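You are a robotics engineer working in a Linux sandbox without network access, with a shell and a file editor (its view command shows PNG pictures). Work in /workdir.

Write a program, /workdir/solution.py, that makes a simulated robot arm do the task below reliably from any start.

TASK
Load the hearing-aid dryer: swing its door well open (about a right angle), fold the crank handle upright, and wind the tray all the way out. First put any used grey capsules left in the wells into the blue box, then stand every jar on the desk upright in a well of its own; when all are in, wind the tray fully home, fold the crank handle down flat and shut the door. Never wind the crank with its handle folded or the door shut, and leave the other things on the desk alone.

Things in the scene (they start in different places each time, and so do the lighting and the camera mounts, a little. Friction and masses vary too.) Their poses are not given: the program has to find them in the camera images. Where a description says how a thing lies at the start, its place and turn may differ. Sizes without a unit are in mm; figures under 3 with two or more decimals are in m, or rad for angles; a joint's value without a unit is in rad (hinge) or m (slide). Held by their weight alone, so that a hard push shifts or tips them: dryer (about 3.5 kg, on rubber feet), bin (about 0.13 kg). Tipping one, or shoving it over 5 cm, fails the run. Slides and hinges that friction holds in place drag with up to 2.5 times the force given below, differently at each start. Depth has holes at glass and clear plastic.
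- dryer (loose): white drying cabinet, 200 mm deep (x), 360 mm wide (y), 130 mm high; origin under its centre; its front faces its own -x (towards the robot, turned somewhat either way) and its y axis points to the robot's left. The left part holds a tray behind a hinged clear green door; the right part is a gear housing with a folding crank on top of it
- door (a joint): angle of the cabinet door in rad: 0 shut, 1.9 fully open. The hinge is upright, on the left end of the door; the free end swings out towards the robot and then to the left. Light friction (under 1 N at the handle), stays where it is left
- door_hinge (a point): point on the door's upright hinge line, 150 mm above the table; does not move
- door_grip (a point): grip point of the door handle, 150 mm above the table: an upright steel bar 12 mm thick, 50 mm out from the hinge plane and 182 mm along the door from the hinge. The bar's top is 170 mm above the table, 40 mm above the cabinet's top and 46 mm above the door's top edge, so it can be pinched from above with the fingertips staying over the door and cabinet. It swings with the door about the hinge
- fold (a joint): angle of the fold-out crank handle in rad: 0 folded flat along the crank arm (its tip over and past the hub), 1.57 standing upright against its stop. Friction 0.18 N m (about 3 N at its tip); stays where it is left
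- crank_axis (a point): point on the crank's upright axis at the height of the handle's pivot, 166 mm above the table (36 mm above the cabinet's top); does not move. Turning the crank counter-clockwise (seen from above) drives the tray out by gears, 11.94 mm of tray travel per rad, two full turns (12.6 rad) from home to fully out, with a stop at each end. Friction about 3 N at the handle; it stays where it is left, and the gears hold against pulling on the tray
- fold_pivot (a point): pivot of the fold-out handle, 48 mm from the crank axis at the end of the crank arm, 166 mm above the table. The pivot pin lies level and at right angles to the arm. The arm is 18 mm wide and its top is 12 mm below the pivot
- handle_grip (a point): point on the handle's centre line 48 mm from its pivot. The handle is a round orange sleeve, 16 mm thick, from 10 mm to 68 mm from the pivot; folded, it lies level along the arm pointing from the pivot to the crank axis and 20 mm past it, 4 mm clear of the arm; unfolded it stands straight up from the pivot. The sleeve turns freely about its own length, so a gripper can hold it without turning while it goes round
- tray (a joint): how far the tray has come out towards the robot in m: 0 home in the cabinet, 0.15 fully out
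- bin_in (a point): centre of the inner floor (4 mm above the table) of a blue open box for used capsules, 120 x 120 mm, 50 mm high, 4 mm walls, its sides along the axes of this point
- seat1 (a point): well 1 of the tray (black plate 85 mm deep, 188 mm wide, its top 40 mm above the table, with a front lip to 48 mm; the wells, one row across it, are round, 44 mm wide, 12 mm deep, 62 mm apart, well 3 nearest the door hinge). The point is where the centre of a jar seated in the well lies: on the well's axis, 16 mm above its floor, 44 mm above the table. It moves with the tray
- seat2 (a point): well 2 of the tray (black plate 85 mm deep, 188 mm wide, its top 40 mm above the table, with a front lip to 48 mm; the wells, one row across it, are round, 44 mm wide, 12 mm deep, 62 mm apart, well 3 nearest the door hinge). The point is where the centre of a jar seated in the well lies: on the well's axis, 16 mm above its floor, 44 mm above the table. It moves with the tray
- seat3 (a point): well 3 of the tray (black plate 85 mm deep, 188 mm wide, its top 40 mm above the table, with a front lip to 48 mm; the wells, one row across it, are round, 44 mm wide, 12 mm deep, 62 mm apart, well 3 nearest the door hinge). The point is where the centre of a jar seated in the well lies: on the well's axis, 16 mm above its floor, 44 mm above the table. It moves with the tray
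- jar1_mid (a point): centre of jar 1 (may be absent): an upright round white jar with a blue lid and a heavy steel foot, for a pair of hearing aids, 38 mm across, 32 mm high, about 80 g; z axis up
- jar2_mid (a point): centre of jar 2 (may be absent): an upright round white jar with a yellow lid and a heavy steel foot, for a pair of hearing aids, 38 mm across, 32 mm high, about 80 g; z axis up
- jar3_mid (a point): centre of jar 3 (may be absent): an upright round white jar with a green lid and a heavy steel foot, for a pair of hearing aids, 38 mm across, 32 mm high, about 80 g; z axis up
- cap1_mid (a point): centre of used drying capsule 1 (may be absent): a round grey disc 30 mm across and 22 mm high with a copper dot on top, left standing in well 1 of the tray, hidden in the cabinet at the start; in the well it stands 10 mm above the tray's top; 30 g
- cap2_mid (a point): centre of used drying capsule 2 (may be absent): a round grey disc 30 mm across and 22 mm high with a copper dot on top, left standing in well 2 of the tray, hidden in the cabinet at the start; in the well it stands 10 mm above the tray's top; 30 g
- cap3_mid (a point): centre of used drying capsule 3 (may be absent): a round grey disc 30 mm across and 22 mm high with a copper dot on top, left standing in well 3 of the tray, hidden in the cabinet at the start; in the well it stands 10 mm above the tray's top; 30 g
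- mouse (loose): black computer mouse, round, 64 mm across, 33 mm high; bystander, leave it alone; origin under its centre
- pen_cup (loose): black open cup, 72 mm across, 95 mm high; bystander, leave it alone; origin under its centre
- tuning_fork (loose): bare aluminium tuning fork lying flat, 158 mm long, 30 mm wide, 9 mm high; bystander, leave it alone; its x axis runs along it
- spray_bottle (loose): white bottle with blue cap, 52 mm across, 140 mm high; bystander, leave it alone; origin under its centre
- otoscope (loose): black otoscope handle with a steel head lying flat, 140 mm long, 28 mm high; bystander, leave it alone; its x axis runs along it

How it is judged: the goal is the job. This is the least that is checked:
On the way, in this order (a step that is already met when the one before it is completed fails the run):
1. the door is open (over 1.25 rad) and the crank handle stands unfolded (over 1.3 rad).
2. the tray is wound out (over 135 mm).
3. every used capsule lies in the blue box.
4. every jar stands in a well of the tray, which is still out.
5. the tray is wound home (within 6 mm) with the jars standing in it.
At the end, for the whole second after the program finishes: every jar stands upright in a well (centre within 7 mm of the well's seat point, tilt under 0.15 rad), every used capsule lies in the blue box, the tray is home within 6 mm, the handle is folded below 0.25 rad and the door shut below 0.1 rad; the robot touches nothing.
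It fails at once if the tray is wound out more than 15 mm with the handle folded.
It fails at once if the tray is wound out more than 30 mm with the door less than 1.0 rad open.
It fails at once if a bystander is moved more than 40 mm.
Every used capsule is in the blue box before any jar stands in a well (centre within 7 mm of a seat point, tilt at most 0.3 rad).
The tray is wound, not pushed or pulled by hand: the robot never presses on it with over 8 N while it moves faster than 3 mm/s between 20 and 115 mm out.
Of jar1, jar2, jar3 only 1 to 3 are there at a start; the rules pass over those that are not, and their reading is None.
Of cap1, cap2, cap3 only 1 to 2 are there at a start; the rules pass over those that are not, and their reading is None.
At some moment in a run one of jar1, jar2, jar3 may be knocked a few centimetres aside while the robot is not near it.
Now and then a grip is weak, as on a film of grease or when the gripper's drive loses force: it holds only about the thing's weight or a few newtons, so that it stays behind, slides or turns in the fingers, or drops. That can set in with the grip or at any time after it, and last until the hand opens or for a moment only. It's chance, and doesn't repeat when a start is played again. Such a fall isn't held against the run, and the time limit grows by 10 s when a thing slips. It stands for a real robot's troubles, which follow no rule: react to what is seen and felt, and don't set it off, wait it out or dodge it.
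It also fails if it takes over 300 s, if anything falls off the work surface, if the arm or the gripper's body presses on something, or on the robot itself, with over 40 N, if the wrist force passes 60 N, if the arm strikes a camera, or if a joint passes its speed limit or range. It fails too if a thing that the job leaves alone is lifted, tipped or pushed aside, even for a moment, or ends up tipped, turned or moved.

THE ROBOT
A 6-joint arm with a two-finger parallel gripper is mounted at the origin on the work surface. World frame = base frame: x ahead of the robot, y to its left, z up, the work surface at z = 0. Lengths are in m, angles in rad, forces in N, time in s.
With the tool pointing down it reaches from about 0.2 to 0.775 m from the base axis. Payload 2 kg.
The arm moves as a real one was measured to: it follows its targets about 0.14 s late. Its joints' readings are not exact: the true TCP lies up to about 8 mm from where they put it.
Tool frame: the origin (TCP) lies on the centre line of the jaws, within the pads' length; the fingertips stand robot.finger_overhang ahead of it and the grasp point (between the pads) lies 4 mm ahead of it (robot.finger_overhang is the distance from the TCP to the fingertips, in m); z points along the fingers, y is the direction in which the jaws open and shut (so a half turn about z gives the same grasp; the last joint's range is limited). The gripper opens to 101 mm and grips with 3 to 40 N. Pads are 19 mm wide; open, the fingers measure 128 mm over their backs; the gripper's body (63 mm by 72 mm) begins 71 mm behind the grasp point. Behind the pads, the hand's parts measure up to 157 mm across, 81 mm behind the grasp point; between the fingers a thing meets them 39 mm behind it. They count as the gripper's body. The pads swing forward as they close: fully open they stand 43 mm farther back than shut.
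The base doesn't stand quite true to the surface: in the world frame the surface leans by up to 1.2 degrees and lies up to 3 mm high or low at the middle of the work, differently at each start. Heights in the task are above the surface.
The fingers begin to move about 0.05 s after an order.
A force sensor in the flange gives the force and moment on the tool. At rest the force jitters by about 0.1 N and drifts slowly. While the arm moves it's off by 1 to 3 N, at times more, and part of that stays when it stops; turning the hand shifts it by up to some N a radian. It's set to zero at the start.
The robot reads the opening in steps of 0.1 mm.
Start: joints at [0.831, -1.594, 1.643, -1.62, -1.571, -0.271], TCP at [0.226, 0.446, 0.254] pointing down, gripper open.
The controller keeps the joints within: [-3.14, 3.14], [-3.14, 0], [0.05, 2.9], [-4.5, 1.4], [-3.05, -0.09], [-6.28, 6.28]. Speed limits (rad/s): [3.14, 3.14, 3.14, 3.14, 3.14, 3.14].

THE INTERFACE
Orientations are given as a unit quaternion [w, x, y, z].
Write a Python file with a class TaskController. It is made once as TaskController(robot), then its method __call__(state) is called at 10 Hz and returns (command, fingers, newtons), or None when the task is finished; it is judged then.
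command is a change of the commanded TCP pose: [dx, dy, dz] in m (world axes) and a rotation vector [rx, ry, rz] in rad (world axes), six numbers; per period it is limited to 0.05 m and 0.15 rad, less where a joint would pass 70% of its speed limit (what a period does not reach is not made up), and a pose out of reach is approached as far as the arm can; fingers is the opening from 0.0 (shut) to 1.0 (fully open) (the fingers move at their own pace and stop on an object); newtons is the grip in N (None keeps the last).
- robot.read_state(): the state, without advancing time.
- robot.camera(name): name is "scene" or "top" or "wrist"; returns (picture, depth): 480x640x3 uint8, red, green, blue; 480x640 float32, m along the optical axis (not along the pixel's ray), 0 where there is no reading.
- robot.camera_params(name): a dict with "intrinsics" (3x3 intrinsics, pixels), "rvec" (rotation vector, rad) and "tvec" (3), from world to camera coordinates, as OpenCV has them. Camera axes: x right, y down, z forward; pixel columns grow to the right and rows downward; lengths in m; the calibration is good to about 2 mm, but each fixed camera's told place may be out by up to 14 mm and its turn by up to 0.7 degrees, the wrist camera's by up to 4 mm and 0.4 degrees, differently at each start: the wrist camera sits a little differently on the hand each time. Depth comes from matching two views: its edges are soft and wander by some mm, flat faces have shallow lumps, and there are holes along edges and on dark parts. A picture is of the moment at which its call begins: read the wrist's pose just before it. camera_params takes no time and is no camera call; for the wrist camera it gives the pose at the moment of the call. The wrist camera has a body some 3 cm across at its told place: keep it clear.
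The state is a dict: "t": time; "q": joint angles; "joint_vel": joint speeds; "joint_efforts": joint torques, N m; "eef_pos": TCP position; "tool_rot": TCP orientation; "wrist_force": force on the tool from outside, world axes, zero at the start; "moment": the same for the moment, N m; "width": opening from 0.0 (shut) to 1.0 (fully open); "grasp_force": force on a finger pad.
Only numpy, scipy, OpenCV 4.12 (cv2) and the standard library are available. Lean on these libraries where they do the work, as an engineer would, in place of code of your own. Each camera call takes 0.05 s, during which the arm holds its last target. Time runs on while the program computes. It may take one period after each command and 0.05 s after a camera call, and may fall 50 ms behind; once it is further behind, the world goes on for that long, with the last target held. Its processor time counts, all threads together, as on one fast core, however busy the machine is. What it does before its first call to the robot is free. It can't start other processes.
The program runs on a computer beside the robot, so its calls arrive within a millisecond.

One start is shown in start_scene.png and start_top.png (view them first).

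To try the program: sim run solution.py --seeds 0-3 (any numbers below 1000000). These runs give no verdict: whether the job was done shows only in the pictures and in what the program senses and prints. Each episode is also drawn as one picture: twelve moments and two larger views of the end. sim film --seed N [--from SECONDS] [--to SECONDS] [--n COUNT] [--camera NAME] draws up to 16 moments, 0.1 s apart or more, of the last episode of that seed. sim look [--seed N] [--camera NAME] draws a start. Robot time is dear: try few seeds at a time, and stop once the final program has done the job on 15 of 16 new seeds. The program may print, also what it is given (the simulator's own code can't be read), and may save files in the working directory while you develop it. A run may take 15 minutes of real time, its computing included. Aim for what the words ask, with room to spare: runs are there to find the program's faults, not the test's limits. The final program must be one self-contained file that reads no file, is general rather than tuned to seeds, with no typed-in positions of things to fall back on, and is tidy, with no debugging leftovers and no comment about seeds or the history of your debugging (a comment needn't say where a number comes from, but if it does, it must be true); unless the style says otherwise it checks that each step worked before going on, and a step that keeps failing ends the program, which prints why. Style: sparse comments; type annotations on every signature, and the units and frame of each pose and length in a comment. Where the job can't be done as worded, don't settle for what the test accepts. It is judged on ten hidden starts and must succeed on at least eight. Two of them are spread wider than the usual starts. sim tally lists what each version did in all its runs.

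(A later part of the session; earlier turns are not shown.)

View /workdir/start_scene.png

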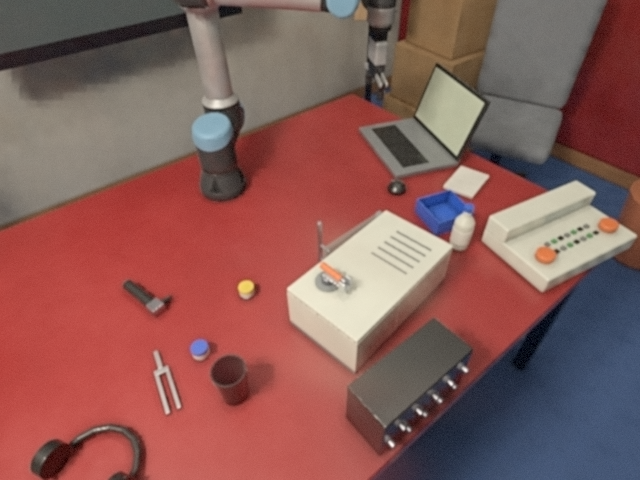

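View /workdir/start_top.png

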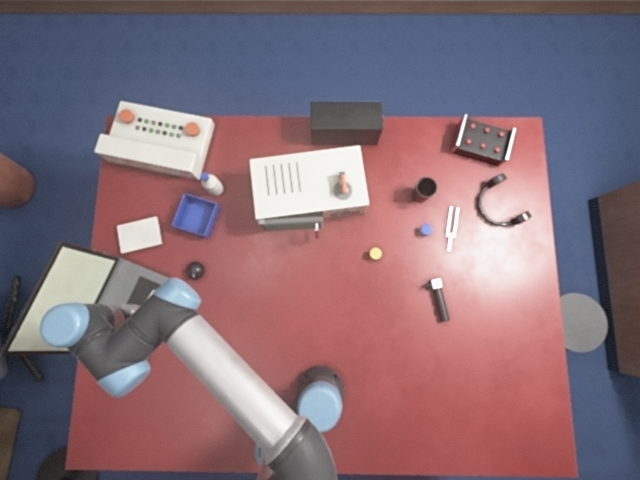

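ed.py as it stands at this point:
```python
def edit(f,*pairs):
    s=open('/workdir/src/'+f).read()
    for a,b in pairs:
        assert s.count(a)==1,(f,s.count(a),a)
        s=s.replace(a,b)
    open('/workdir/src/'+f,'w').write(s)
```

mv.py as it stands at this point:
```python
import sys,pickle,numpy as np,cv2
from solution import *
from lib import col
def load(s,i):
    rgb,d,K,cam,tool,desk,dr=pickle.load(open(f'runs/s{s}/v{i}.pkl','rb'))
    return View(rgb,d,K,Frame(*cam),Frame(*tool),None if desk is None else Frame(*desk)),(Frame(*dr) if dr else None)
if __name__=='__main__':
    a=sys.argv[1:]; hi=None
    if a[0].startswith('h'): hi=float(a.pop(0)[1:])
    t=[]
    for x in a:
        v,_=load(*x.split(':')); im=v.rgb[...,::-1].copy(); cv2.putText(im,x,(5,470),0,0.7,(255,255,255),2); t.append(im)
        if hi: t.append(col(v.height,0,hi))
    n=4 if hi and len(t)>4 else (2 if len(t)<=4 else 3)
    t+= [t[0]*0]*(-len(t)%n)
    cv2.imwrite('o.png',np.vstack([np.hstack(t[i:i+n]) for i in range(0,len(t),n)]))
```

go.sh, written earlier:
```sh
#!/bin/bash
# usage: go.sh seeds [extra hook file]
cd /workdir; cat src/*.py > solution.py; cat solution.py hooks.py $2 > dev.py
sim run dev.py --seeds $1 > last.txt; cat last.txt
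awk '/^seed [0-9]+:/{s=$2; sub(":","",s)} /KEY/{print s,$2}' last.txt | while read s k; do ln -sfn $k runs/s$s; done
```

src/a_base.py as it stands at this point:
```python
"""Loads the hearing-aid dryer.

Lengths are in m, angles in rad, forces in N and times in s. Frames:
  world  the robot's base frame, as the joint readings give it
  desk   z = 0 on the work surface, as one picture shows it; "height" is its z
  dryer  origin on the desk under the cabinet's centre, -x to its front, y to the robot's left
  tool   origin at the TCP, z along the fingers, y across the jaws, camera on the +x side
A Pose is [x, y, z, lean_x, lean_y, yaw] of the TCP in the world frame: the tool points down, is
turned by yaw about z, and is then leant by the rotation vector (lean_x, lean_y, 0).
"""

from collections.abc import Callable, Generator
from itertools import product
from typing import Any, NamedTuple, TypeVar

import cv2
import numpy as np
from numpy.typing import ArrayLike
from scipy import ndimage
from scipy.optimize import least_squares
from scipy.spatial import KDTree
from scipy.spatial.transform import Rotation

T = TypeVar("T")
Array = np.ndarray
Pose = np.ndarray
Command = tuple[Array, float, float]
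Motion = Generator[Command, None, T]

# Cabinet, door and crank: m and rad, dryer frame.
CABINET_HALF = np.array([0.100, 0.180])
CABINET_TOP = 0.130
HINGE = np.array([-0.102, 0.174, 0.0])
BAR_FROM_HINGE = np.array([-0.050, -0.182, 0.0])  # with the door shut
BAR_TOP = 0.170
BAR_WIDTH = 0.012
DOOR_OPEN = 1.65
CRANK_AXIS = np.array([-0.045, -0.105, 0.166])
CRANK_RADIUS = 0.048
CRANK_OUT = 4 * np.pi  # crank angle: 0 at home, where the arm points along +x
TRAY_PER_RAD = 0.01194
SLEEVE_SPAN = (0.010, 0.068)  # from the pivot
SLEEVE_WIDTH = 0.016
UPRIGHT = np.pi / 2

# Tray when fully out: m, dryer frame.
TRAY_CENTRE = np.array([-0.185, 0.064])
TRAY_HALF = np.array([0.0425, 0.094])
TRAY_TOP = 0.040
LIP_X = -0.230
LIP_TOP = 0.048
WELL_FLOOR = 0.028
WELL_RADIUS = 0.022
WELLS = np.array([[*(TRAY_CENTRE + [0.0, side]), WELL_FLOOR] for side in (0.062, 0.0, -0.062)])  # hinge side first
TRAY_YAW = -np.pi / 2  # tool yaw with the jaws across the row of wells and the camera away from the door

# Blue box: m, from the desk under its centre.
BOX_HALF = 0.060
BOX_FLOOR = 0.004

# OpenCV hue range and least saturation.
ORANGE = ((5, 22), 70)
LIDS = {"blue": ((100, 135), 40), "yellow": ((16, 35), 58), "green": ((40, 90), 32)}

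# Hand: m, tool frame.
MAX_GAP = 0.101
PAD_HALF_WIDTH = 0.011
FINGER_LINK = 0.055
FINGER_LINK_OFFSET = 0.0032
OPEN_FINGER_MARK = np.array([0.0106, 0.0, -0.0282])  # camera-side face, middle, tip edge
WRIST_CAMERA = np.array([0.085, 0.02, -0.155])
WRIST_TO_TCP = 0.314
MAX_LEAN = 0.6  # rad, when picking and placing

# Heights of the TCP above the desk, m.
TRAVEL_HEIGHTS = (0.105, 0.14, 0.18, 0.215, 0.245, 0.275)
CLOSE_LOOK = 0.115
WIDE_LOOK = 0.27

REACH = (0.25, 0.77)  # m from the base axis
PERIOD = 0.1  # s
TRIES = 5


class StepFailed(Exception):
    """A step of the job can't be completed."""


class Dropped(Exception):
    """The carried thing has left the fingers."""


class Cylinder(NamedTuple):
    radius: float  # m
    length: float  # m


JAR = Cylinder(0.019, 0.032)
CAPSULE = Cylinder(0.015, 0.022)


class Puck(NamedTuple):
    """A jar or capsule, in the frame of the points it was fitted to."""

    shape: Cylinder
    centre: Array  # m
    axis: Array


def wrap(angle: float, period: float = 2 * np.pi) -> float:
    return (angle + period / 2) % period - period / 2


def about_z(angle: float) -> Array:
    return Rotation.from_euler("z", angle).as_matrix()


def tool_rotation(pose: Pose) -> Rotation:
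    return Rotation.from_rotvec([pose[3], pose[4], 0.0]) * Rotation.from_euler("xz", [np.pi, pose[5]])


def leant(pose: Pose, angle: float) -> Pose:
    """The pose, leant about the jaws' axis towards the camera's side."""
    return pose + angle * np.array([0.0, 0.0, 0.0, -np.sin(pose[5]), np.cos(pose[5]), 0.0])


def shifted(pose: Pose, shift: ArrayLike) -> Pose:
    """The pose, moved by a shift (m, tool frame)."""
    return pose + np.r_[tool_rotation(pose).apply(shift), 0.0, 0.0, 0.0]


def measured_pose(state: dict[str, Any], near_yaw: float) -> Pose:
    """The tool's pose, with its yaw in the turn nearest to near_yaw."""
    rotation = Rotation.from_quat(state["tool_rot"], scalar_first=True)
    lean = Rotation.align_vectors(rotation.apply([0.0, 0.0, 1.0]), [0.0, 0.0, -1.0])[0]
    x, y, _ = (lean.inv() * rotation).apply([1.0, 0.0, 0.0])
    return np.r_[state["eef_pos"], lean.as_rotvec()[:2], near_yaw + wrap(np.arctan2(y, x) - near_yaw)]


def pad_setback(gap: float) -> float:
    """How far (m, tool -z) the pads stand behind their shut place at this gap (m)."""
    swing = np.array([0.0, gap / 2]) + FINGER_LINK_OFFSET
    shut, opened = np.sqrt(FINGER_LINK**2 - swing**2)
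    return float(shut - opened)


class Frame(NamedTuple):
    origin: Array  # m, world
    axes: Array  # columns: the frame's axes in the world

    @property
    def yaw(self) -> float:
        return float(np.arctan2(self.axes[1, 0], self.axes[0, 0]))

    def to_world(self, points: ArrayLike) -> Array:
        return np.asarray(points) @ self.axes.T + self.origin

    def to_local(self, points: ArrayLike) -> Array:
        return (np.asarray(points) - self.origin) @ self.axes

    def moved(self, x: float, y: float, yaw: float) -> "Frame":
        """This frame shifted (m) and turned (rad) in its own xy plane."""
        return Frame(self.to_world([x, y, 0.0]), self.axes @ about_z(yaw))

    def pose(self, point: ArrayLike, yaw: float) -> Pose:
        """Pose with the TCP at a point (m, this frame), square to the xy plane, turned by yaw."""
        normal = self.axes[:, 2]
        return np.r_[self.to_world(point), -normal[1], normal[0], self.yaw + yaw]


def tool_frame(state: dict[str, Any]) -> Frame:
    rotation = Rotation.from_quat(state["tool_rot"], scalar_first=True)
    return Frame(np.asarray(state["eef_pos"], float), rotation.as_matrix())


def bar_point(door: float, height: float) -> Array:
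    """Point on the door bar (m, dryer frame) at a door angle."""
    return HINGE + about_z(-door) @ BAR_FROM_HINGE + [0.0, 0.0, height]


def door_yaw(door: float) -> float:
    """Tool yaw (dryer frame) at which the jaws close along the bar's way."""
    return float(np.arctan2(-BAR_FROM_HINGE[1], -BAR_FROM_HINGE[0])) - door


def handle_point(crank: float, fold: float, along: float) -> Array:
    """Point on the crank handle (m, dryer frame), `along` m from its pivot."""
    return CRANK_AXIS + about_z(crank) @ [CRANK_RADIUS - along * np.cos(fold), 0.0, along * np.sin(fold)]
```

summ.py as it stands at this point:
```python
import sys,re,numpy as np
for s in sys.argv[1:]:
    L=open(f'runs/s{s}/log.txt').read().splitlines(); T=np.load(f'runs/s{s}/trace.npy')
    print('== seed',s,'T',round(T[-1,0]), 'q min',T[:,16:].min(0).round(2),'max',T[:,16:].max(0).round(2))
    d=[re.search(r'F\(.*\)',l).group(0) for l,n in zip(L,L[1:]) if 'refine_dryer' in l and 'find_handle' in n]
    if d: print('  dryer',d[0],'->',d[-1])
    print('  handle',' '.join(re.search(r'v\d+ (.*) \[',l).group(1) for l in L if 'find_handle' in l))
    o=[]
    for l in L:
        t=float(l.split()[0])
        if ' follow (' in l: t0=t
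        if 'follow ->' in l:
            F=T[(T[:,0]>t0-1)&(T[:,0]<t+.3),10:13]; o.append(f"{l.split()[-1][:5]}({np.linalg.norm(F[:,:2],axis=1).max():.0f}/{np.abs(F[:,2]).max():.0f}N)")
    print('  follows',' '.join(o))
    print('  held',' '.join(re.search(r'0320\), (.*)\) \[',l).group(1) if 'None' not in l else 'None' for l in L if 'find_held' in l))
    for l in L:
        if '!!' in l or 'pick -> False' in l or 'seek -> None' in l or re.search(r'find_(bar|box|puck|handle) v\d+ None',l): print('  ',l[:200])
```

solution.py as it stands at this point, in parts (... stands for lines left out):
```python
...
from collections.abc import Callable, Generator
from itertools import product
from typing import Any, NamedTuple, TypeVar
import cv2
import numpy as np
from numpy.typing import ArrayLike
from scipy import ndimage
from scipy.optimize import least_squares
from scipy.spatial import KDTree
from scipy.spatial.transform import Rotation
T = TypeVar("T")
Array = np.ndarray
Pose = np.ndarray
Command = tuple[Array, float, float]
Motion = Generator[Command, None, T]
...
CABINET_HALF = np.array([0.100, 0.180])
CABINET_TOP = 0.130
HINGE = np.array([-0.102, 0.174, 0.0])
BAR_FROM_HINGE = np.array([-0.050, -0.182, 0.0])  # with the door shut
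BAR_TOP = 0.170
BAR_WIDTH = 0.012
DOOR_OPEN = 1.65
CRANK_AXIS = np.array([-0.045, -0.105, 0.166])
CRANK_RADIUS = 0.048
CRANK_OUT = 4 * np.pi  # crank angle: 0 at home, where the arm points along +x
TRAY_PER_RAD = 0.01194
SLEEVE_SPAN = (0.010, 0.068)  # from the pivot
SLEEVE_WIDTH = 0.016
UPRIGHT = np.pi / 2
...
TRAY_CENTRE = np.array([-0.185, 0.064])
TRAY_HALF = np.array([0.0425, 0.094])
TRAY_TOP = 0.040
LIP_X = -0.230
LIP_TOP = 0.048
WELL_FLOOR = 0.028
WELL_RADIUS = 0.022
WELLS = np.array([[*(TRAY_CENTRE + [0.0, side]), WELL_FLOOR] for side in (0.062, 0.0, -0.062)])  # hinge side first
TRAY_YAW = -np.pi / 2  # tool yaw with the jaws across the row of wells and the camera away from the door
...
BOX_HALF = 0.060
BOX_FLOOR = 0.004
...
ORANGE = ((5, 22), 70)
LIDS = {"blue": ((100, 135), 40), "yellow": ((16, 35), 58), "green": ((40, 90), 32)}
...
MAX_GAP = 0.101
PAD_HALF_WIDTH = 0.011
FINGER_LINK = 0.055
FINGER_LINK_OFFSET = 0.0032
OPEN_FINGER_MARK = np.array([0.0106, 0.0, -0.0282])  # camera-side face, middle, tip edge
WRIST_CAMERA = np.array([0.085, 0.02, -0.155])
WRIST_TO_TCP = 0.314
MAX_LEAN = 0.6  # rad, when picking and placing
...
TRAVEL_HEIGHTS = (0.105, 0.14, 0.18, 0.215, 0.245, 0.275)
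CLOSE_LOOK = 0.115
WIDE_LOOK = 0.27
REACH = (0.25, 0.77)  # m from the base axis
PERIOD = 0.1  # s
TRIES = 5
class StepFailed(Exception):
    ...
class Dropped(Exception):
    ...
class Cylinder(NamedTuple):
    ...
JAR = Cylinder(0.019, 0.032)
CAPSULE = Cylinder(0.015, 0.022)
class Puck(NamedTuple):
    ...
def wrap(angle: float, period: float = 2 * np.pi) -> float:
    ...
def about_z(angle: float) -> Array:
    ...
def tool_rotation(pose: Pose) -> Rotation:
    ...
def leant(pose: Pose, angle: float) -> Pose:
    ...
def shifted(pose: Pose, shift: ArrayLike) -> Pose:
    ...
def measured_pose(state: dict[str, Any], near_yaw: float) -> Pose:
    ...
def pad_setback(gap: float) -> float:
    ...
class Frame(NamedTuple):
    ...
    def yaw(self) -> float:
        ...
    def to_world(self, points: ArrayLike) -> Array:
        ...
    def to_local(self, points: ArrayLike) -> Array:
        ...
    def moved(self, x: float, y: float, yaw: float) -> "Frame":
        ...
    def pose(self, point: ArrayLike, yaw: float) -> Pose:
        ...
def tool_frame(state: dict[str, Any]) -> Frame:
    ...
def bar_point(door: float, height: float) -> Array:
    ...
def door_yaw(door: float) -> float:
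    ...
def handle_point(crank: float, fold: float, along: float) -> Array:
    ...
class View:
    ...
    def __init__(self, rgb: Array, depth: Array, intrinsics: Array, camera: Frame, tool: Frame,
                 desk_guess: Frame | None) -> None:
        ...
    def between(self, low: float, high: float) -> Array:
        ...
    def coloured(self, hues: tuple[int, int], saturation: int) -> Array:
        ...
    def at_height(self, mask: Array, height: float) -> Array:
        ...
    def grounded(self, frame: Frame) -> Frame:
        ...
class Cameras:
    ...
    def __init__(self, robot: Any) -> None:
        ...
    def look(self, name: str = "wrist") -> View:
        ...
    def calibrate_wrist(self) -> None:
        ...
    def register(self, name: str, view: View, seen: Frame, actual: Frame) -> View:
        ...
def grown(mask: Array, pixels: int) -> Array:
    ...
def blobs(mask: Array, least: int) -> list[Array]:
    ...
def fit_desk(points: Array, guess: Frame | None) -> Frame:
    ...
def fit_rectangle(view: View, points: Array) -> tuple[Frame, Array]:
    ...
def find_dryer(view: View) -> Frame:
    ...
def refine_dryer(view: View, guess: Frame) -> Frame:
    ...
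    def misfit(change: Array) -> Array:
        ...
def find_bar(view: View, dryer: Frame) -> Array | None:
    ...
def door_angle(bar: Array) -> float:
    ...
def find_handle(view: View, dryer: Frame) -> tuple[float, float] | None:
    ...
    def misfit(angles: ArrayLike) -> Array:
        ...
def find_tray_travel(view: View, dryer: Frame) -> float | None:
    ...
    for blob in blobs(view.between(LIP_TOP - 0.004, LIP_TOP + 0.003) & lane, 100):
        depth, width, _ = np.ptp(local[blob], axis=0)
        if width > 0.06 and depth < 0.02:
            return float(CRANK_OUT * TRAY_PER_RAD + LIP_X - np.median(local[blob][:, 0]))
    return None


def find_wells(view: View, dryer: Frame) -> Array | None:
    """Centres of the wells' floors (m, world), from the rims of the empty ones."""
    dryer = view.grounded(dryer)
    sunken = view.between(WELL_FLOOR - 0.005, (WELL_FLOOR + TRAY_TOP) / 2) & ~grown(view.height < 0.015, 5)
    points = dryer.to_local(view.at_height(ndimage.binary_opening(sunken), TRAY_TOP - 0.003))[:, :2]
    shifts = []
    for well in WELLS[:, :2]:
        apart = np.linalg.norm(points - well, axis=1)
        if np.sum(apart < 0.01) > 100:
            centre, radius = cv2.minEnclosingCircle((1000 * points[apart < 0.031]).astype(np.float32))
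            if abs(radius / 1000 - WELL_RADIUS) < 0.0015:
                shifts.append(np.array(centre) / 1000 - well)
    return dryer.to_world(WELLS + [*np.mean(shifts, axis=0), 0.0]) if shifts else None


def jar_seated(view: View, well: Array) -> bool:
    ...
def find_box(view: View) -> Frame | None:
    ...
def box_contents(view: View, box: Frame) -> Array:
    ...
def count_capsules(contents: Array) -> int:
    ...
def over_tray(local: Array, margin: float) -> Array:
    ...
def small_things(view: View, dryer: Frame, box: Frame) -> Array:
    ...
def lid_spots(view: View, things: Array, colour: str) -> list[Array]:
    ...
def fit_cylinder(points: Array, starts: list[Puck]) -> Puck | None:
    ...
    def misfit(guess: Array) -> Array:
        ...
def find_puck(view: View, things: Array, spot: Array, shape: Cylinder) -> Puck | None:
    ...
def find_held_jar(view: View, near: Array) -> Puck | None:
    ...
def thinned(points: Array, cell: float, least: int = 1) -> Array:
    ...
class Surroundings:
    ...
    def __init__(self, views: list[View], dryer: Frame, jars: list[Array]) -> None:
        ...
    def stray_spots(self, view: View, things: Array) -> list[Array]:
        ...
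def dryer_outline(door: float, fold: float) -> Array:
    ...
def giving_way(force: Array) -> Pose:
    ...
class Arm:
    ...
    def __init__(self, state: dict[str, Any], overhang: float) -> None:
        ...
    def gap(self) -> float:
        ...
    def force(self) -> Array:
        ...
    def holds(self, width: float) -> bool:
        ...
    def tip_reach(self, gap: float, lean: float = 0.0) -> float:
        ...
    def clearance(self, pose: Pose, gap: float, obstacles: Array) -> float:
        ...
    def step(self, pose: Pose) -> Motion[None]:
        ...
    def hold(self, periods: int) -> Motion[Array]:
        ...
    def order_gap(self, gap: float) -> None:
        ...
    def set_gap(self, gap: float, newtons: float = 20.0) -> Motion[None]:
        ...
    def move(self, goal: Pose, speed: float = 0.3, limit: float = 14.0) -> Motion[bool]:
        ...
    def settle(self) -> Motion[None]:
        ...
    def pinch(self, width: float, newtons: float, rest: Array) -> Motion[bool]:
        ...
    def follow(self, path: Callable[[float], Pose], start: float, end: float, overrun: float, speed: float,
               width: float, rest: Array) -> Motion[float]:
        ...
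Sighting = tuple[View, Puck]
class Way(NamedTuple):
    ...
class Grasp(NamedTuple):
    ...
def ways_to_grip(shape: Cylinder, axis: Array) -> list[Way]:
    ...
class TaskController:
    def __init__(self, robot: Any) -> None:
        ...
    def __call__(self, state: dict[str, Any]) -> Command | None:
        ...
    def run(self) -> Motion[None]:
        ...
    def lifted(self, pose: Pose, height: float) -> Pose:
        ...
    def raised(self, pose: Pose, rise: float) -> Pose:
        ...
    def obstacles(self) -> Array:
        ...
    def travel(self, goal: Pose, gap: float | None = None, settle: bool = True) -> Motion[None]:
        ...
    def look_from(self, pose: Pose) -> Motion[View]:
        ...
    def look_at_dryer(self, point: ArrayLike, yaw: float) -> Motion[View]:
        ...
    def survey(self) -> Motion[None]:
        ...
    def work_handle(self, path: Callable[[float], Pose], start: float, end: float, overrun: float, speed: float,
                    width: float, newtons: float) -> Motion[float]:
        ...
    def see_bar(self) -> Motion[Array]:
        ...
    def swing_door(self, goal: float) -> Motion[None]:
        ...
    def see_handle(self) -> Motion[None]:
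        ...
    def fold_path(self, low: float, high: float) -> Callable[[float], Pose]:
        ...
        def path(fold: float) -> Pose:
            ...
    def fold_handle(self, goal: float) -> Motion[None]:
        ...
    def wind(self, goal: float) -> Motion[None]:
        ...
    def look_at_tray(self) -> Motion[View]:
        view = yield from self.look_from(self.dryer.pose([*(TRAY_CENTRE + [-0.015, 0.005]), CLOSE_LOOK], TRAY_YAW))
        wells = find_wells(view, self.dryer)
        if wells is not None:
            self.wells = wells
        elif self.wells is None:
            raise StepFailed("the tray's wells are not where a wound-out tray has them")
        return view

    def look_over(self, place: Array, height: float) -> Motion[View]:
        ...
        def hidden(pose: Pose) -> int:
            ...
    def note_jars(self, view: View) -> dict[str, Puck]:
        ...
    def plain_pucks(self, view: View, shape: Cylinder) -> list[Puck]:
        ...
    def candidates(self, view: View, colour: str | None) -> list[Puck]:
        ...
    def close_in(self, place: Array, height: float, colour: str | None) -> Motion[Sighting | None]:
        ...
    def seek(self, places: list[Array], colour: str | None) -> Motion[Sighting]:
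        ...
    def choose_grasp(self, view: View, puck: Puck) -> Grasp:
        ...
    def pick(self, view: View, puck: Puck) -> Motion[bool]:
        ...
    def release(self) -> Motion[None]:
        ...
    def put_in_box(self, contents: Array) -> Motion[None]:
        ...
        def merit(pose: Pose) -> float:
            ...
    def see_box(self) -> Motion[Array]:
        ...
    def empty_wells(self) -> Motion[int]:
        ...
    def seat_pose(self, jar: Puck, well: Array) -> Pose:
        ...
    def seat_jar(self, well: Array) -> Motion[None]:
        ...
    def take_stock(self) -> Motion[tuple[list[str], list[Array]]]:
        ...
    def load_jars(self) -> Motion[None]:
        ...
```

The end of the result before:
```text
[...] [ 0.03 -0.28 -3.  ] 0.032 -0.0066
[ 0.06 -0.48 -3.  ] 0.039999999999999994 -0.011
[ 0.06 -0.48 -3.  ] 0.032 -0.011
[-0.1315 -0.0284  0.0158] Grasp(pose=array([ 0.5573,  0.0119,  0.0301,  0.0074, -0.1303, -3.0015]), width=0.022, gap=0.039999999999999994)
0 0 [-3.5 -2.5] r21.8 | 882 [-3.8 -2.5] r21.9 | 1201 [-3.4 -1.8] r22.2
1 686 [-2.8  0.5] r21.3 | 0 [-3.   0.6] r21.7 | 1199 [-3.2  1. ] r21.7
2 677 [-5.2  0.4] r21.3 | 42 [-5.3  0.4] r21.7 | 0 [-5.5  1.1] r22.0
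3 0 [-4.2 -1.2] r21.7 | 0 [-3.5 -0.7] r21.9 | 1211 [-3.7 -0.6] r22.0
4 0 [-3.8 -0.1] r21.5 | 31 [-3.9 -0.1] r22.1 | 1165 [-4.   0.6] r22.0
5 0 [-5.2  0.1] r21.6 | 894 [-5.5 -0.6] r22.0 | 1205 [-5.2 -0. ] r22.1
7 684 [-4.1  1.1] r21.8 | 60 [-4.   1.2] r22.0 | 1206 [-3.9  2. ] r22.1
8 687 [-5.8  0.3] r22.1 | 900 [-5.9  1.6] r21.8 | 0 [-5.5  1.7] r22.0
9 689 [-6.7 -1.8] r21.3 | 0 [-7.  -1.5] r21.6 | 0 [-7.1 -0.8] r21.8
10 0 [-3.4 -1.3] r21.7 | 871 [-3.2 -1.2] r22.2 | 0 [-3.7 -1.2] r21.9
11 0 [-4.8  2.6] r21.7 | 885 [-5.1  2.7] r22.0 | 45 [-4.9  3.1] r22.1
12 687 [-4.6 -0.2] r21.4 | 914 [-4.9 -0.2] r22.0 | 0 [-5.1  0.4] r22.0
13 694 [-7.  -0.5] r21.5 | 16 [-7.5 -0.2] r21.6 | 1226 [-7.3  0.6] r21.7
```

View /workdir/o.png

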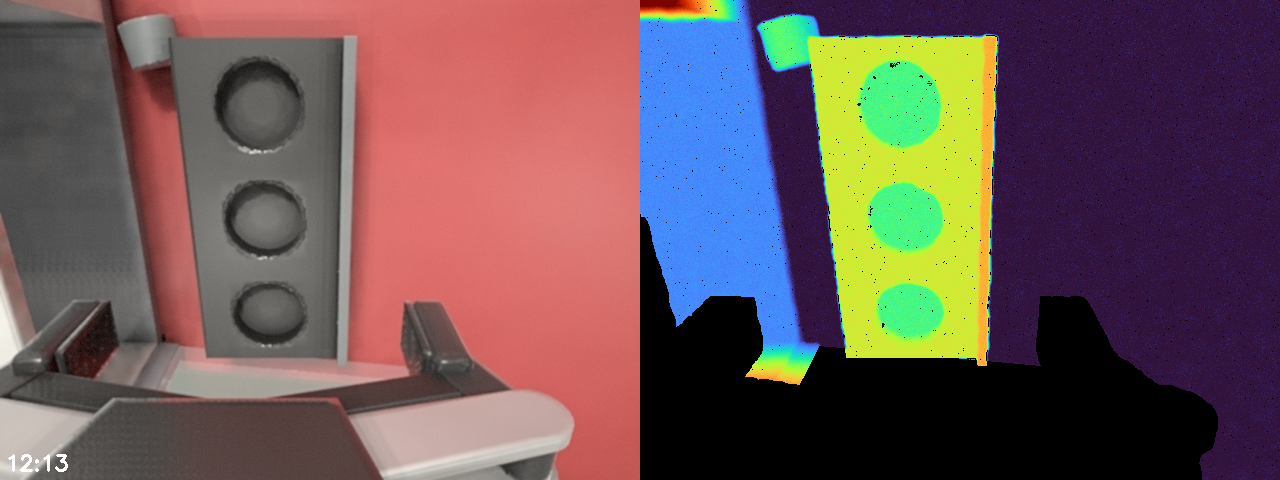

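```bash
cd /workdir; python3 - <<'E'
from ed import edit
edit('a_base.py',("[-0.185, 0.064]","[-0.189, 0.064]"),("LIP_X = -0.230","LIP_X = -0.232"))
E
cat > ends.py <<'E'
from mv import *
import re,glob
rows=[]
for s in sys.argv[1:]:
    L=open(f'runs/s{s}/log.txt').read(); t=[]
    for k in ('find_wells','find_handle'):
        v,_=load(s,int(re.findall(k+r' v(\d+)',L)[-1])); t.append(cv2.resize(v.rgb[...,::-1],(480,360)))
    f=max(glob.glob(f'pics/film_*_{s}.png'),key=lambda x:int(x.split('_')[1])); t.append(cv2.resize(cv2.imread(f)[675:],(960,360)))
    r=np.hstack(t); cv2.putText(r,s,(5,350),0,0.8,(255,255,255),2); rows.append(r)
cv2.imwrite('o.png',np.vstack(rows))
E
time ./go.sh 100-103; python3 summ.py 100 101 102 103; python3 ends.py 100 101 102 103
```

View /workdir/o.png

```text
seed 100: ran (176.89 s, 1.59 s of it while the program computed)
  peaks (forces smoothed over 0.04 s; joint_speed as a share of its limit): {'wrist_N': 14.57, 'joint_speed': 0.59}
  printed:
    KEY 136959
    The yellow jar slipped from the fingers
    Done: 1 capsule(s) in the box, 2 jar(s) in the shut dryer
seed 101: ran (171.62 s, 1.17 s of it while the program computed)
  peaks (forces smoothed over 0.04 s; joint_speed as a share of its limit): {'wrist_N': 9.05, 'joint_speed': 0.62}
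  printed:
    KEY 187605
    Done: 2 capsule(s) in the box, 2 jar(s) in the shut dryer
seed 102: ran (150.35 s, 0.75 s of it while the program computed)
  peaks (forces smoothed over 0.04 s; joint_speed as a share of its limit): {'wrist_N': 9.47, 'joint_speed': 0.59}
  printed:
    KEY 174261
    Done: 2 capsule(s) in the box, 1 jar(s) in the shut dryer
seed 103: ran (177.06 s, 1.16 s of it while the program computed)
  peaks (forces smoothed over 0.04 s; joint_speed as a share of its limit): {'wrist_N': 8.8, 'joint_speed': 0.63}
  printed:
    KEY 282731
    Done: 2 capsule(s) in the box, 2 jar(s) in the shut dryer
seed 100 drawn, picture: /workdir/pics/film_31_100.png
seed 101 drawn, picture: /workdir/pics/film_31_101.png
seed 102 drawn, picture: /workdir/pics/film_31_102.png
seed 103 drawn, picture: /workdir/pics/film_31_103.png
4 run
== seed 100 T 176 q min [-0.75 -1.9   0.94 -2.98 -1.63 -1.65] max [ 0.83 -1.09  2.36 -1.29 -1.08  4.01]
  dryer F([ 0.6413 -0.0067  0.0032],0.0129) -> F([ 0.6416 -0.0065  0.0032],0.0132)
  handle (-0.0407, 0.0399) (-0.0375, 0.8118) (-0.0173, 1.5515) (-0.0249, 1.5424) (-0.0174, 1.5452) (-0.0187, 1.5458) (-0.0195, 1.5440) (-0.0438, 0.8245) (-0.0419, -0.0060)
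  follows 1.654(4/5N) 0.794(6/7N) 1.573(10/7N) 12.64(8/4N) -0.04(10/4N) 0.777(4/7N) -0.03(6/9N) -0.01(7/4N)
  held [ 0.0009 -0.      0.0147], [ 0.0108  0.     -0.9999] [-0.0002 -0.      0.0146], [-0.0124  0.      0.9999] [-0.     -0.      0.0147], [ 0.0083  0.     -1.    ]
    117.3 !! contact [ 0.4504  0.056   0.0717  0.5933  0.0016 -1.5592] goal [ 0.4503  0.056   0.0648  0.5933  0.0021 -1.5591] [-2.9769  2.6526  2.0881]
== seed 101 T 170 q min [-0.78 -1.83  0.95 -3.17 -1.61 -1.6 ] max [ 0.83 -0.96  2.36 -1.37 -1.11  2.47]
  dryer F([0.6735 0.0093 0.0082],0.0172) -> F([0.6734 0.0094 0.0082],0.0170)
  handle (-0.0224, 0.1256) (-0.0225, 0.8201) (0.0010, 1.5372) (-0.0048, 1.5339) (-0.0001, 1.5362) (-0.0015, 1.5304) (-0.0029, 1.5324) (-0.0204, 0.8183) (-0.0160, -0.0124)
  follows 1.656(5/4N) 0.801(7/5N) 1.567(5/5N) 12.64(10/4N) -0.05(8/3N) 0.771(5/8N) -0.05(3/9N) -0.00(6/4N)
  held [-0.0001 -0.      0.0152], [-0.0017 -0.     -1.    ] [-0.0002 -0.      0.0153], [ 0.0024  0.     -1.    ]
== seed 102 T 149 q min [-0.88 -1.78  0.95 -3.1  -1.59 -1.41] max [ 0.83 -1.07  2.4  -1.28 -1.28  3.66]
  dryer F([0.6539 0.0588 0.0052],-0.0689) -> F([0.6543 0.0589 0.0052],-0.0695)
  handle (-0.0224, 0.0457) (-0.0162, 0.8269) (0.0033, 1.5429) (-0.0096, 1.5426) (-0.0037, 1.5339) (-0.0048, 1.5437) (0.0025, 1.5348) (-0.0120, 0.8243) (-0.0143, -0.0084)
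  follows 1.655(4/4N) 0.798(5/8N) 1.562(9/8N) 12.63(7/4N) -0.05(8/4N) 0.772(4/9N) -0.05(5/9N) -0.00(6/3N)
  held [-0.0002 -0.      0.0151], [ 0.0051 -0.     -0.9999]
== seed 103 T 176 q min [-1.05 -1.8   0.9  -3.28 -1.97 -1.68] max [ 0.83 -1.01  2.31 -1.39 -1.07  3.17]
  dryer F([ 0.698  -0.0428  0.0055],0.0086) -> F([ 0.6982 -0.0426  0.0055],0.0070)
  handle (-0.0435, 0.1138) (-0.0587, 0.7943) (-0.0172, 1.5465) (-0.0259, 1.5409) (-0.0242, 1.5395) (-0.0174, 1.5487) (-0.0149, 1.5425) (-0.0603, 0.8130) (-0.0424, -0.0133)
  follows 1.652(5/5N) 0.790(8/6N) 1.582(10/6N) 12.64(9/4N) -0.04(7/3N) 0.777(4/7N) -0.05(5/8N) -0.01(6/3N)
  held [ 0.0016 -0.      0.0182], [-0.382   0.     -0.9242] [ 0.002  -0.      0.0175], [-0.3848 -0.     -0.923 ]

real	2m49.011s
user	0m0.049s
sys	0m0.007s
```

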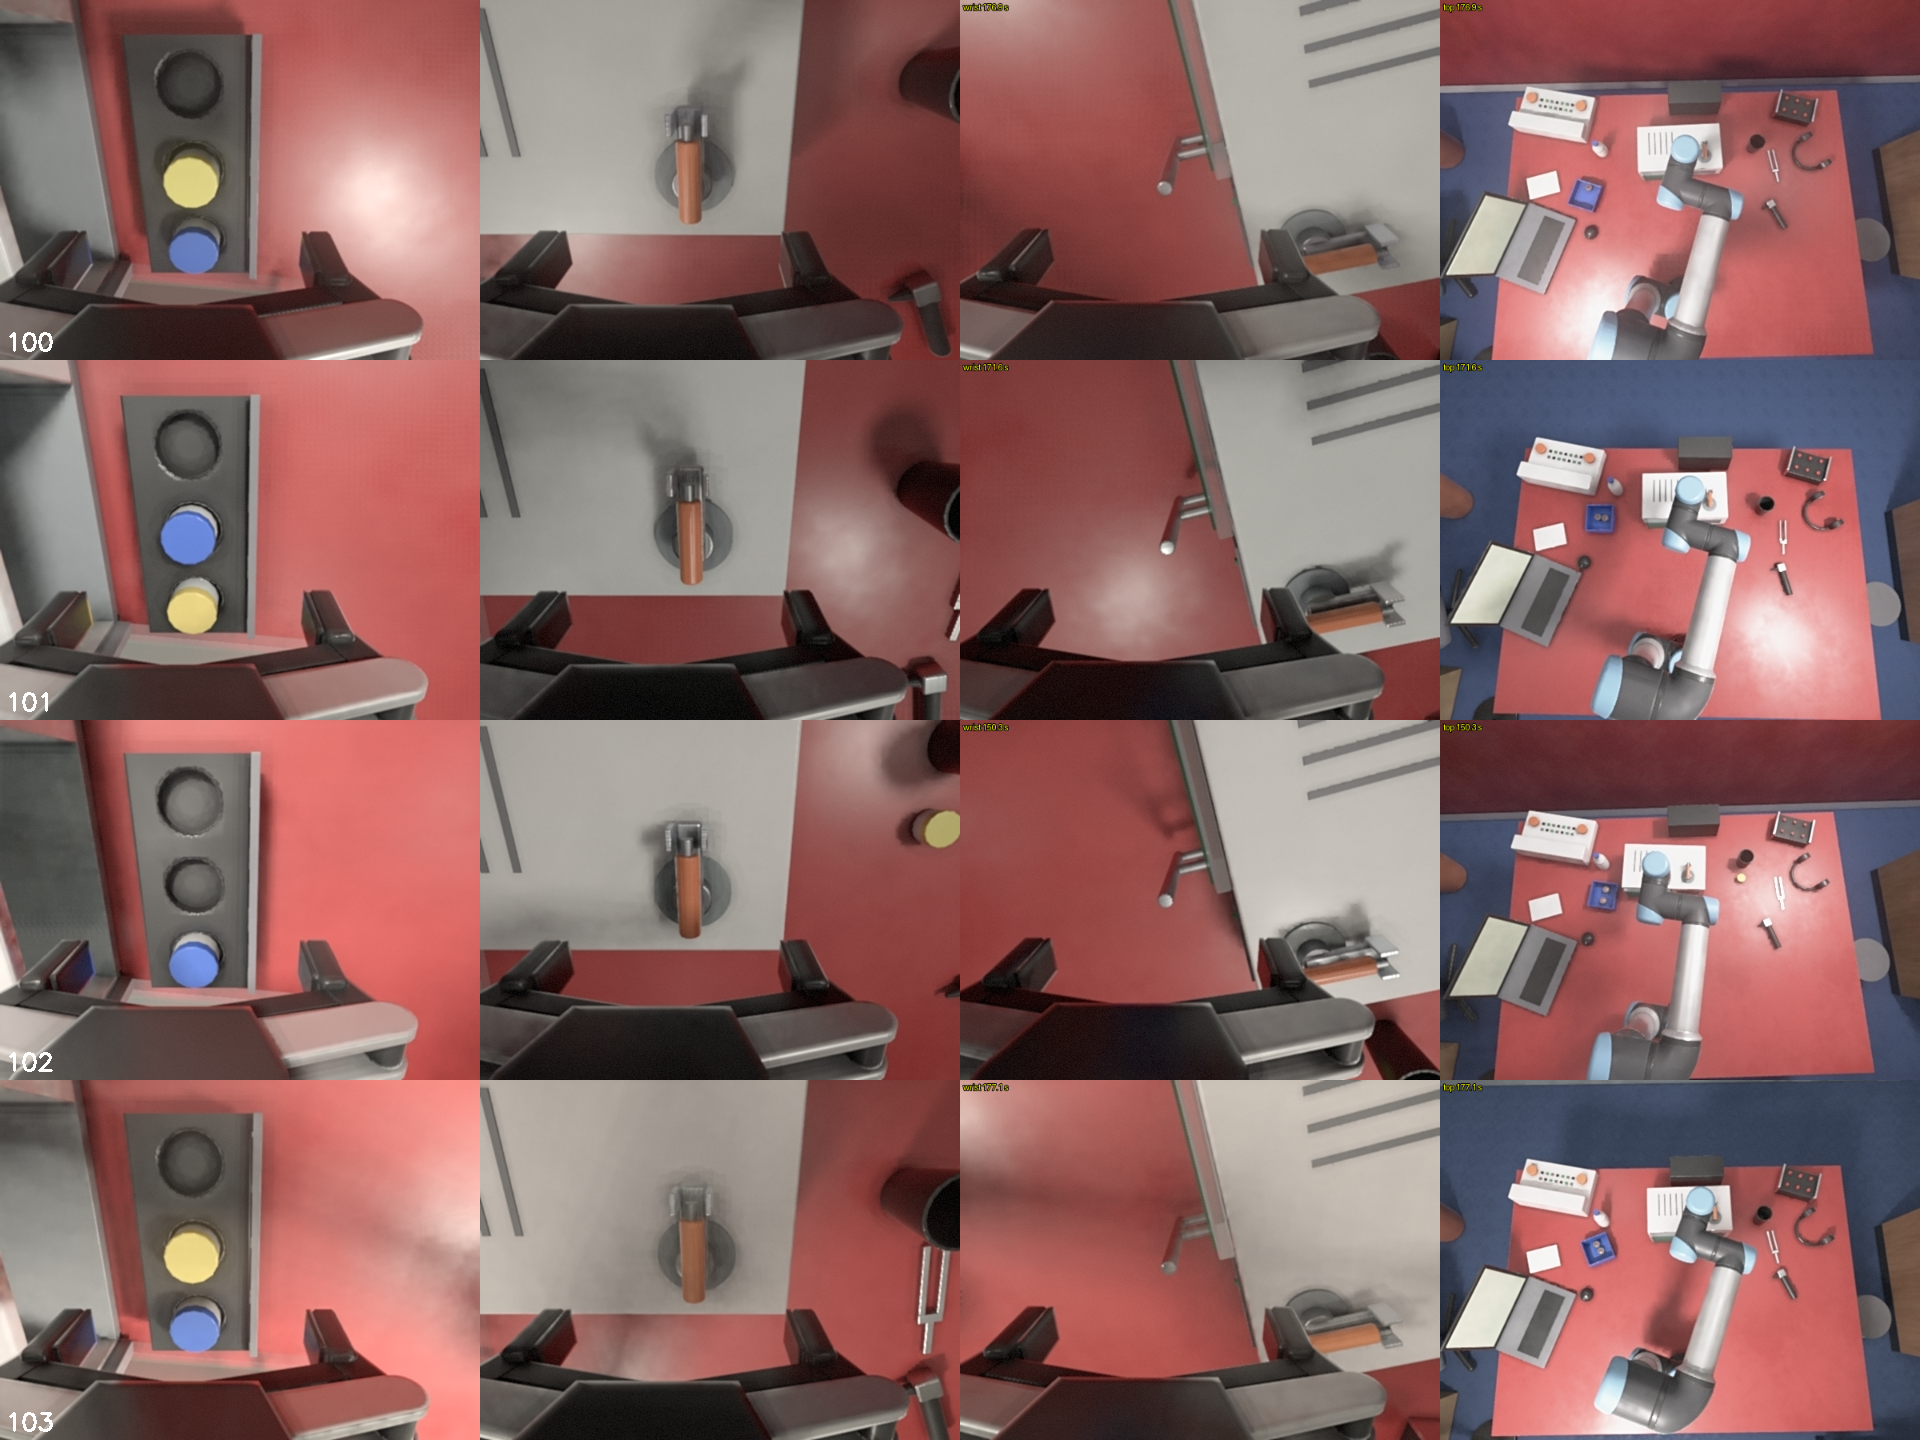

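```bash
cd /workdir; head -12 runs/s102/log.txt | cut -c1-150; cat > v10.py <<'E'
from mv import *
t=[]
for i in (3,4,2):
    v,d=load(102,i); _,d=load(102,5); b=find_box(load(102,3)[0]); th=small_things(v,d,b)
    m=(np.linalg.norm(v.points[...,:2]-[0.62,-0.36],axis=-1)<0.07)&v.between(.026,.04)
    for p in blobs(m,15)[:2]: print(i,p.sum(),np.median(v.points[p],axis=0),np.percentile(v.hsv[p],[10,50,90],axis=0).T.ravel(),th[p].mean(),v.coloured(*LIDS['yellow'])[p].mean())
    print({c:lid_spots(v,th,c) for c in LIDS})
    for p in blobs(ndimage.binary_opening(v.coloured(*LIDS['yellow']),np.ones((3,3)))&th,5): print('  y',p.sum(),fit_rectangle(v,v.points[p])[1])
    t.append(v.rgb[...,::-1])
cv2.imwrite('o.png',np.hstack(t))
E
python3 v10.py; grep -E 'choose|seek|find_puck' runs/s103/log.txt | tail -12| cut -c1-170; grep -E 'choose|seek|find_puck|stock' runs/s102/log.txt | tail -8| cut -c1-170
```

View /workdir/o.png

```text
   0.0 run ()
   0.0 survey ()
   0.0     refine_dryer v1 F([0.6549 0.0682 0.008 ],-0.0581) [0.04s]
   0.0     find_dryer v1 F([0.6549 0.0682 0.008 ],-0.0581) [0.04s]
   3.3     refine_dryer v2 F([0.6534 0.058  0.0061],-0.0700) [0.03s]
   3.3     find_box v4 F([0.5572 0.3492 0.0074],-0.1866) [0.01s]
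   3.3     find_puck v4 ((0.0190, 0.0320), [ 0.4021 -0.2659  0.0152], [-0.004  -0.0164  0.9999]) [0.04s]
   3.3 survey -> None
   3.3 swing_door (1.6500)
   5.6     refine_dryer v5 F([0.6519 0.0609 0.0073],-0.0694) [0.03s]
   5.6     find_bar v5 [-0.1672 -0.0043  0.17  ] [0.01s]
   8.8 follow (., 0.0822, 1.6500, 0.0000, 0.1000, 0.0120, [ 0.0785 -0.2455  0.2191])
3 68 [ 0.5829 -0.3248  0.0321] [ 18.   23.   26.   45.   53.   62.  246.  252.5 254.3] 1.0 0.23529411764705882
{'blue': [array([ 0.4017, -0.2655,  0.0296])], 'yellow': [], 'green': []}
4 72 [ 0.5831 -0.3256  0.0313] [ 18.   24.   27.   38.   45.   55.  249.  252.5 255. ] 1.0 0.041666666666666664
{'blue': [array([ 0.4015, -0.2654,  0.0304])], 'yellow': [], 'green': []}
{'blue': [array([ 0.4039, -0.264 ,  0.0309])], 'yellow': [], 'green': []}
  56.9     find_puck v11 ((0.0150, 0.0220), [0.5059 0.0831 0.0425], [-0.0181  0.0011  0.9998]) [0.04s]
  70.5     find_puck v13 ((0.0150, 0.0220), [0.5058 0.083  0.0424], [-0.0176 -0.0222  0.9996]) [0.04s]
  83.4 seek (([ 0.4162 -0.2028  0.0163]), blue)
  85.8     find_puck v17 ((0.0190, 0.0320), [ 0.416  -0.2094  0.0179], [-0.0287  0.0092  0.9995]) [0.05s]
  85.8 seek -> (., ((0.0190, 0.0320), [ 0.416  -0.2094  0.0179], [-0.0287  0.0092  0.9995]))
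 100.9     find_puck v19 ((0.0190, 0.0320), [0.5086 0.0813 0.0475], [-0.0181 -0.0012  0.9998]) [0.05s]
 100.9 seek (([ 0.5825 -0.322   0.0208]), yellow)
 104.8     find_puck v20 ((0.0190, 0.0320), [ 0.5986 -0.3663  0.0207], [-0.0303  0.0127  0.9995]) [0.05s]
 105.8     find_puck v21 ((0.0190, 0.0320), [ 0.599  -0.3662  0.0203], [-0.0183 -0.0036  0.9998]) [0.05s]
 105.8 seek -> (., ((0.0190, 0.0320), [ 0.599  -0.3662  0.0203], [-0.0183 -0.0036  0.9998]))
 122.0     find_puck v23 ((0.0190, 0.0320), [0.5089 0.0814 0.0476], [-0.0248 -0.0029  0.9997]) [0.04s]
 122.0     find_puck v23 ((0.0190, 0.0320), [0.508  0.0208 0.0473], [-0.0177 -0.0003  0.9998]) [0.04s]
  80.9 take_stock ()
  81.3 take_stock -> ((blue), ([0.4727 0.1987 0.0342], [0.4684 0.1369 0.0332], [0.4642 0.075  0.0323]))
  81.3 seek (([ 0.4021 -0.2659  0.0152]), blue)
  84.1     find_puck v17 ((0.0190, 0.0320), [ 0.4011 -0.2727  0.0167], [-0.0189 -0.0056  0.9998]) [0.05s]
  84.1 seek -> (., ((0.0190, 0.0320), [ 0.4011 -0.2727  0.0167], [-0.0189 -0.0056  0.9998]))
  94.4 take_stock ()
  95.9     find_puck v19 ((0.0190, 0.0320), [0.4736 0.1975 0.0507], [-0.0155 -0.0088  0.9998]) [0.05s]
  95.9 take_stock -> ((), ([0.4683 0.1369 0.0332], [0.4641 0.0751 0.0322]))
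```

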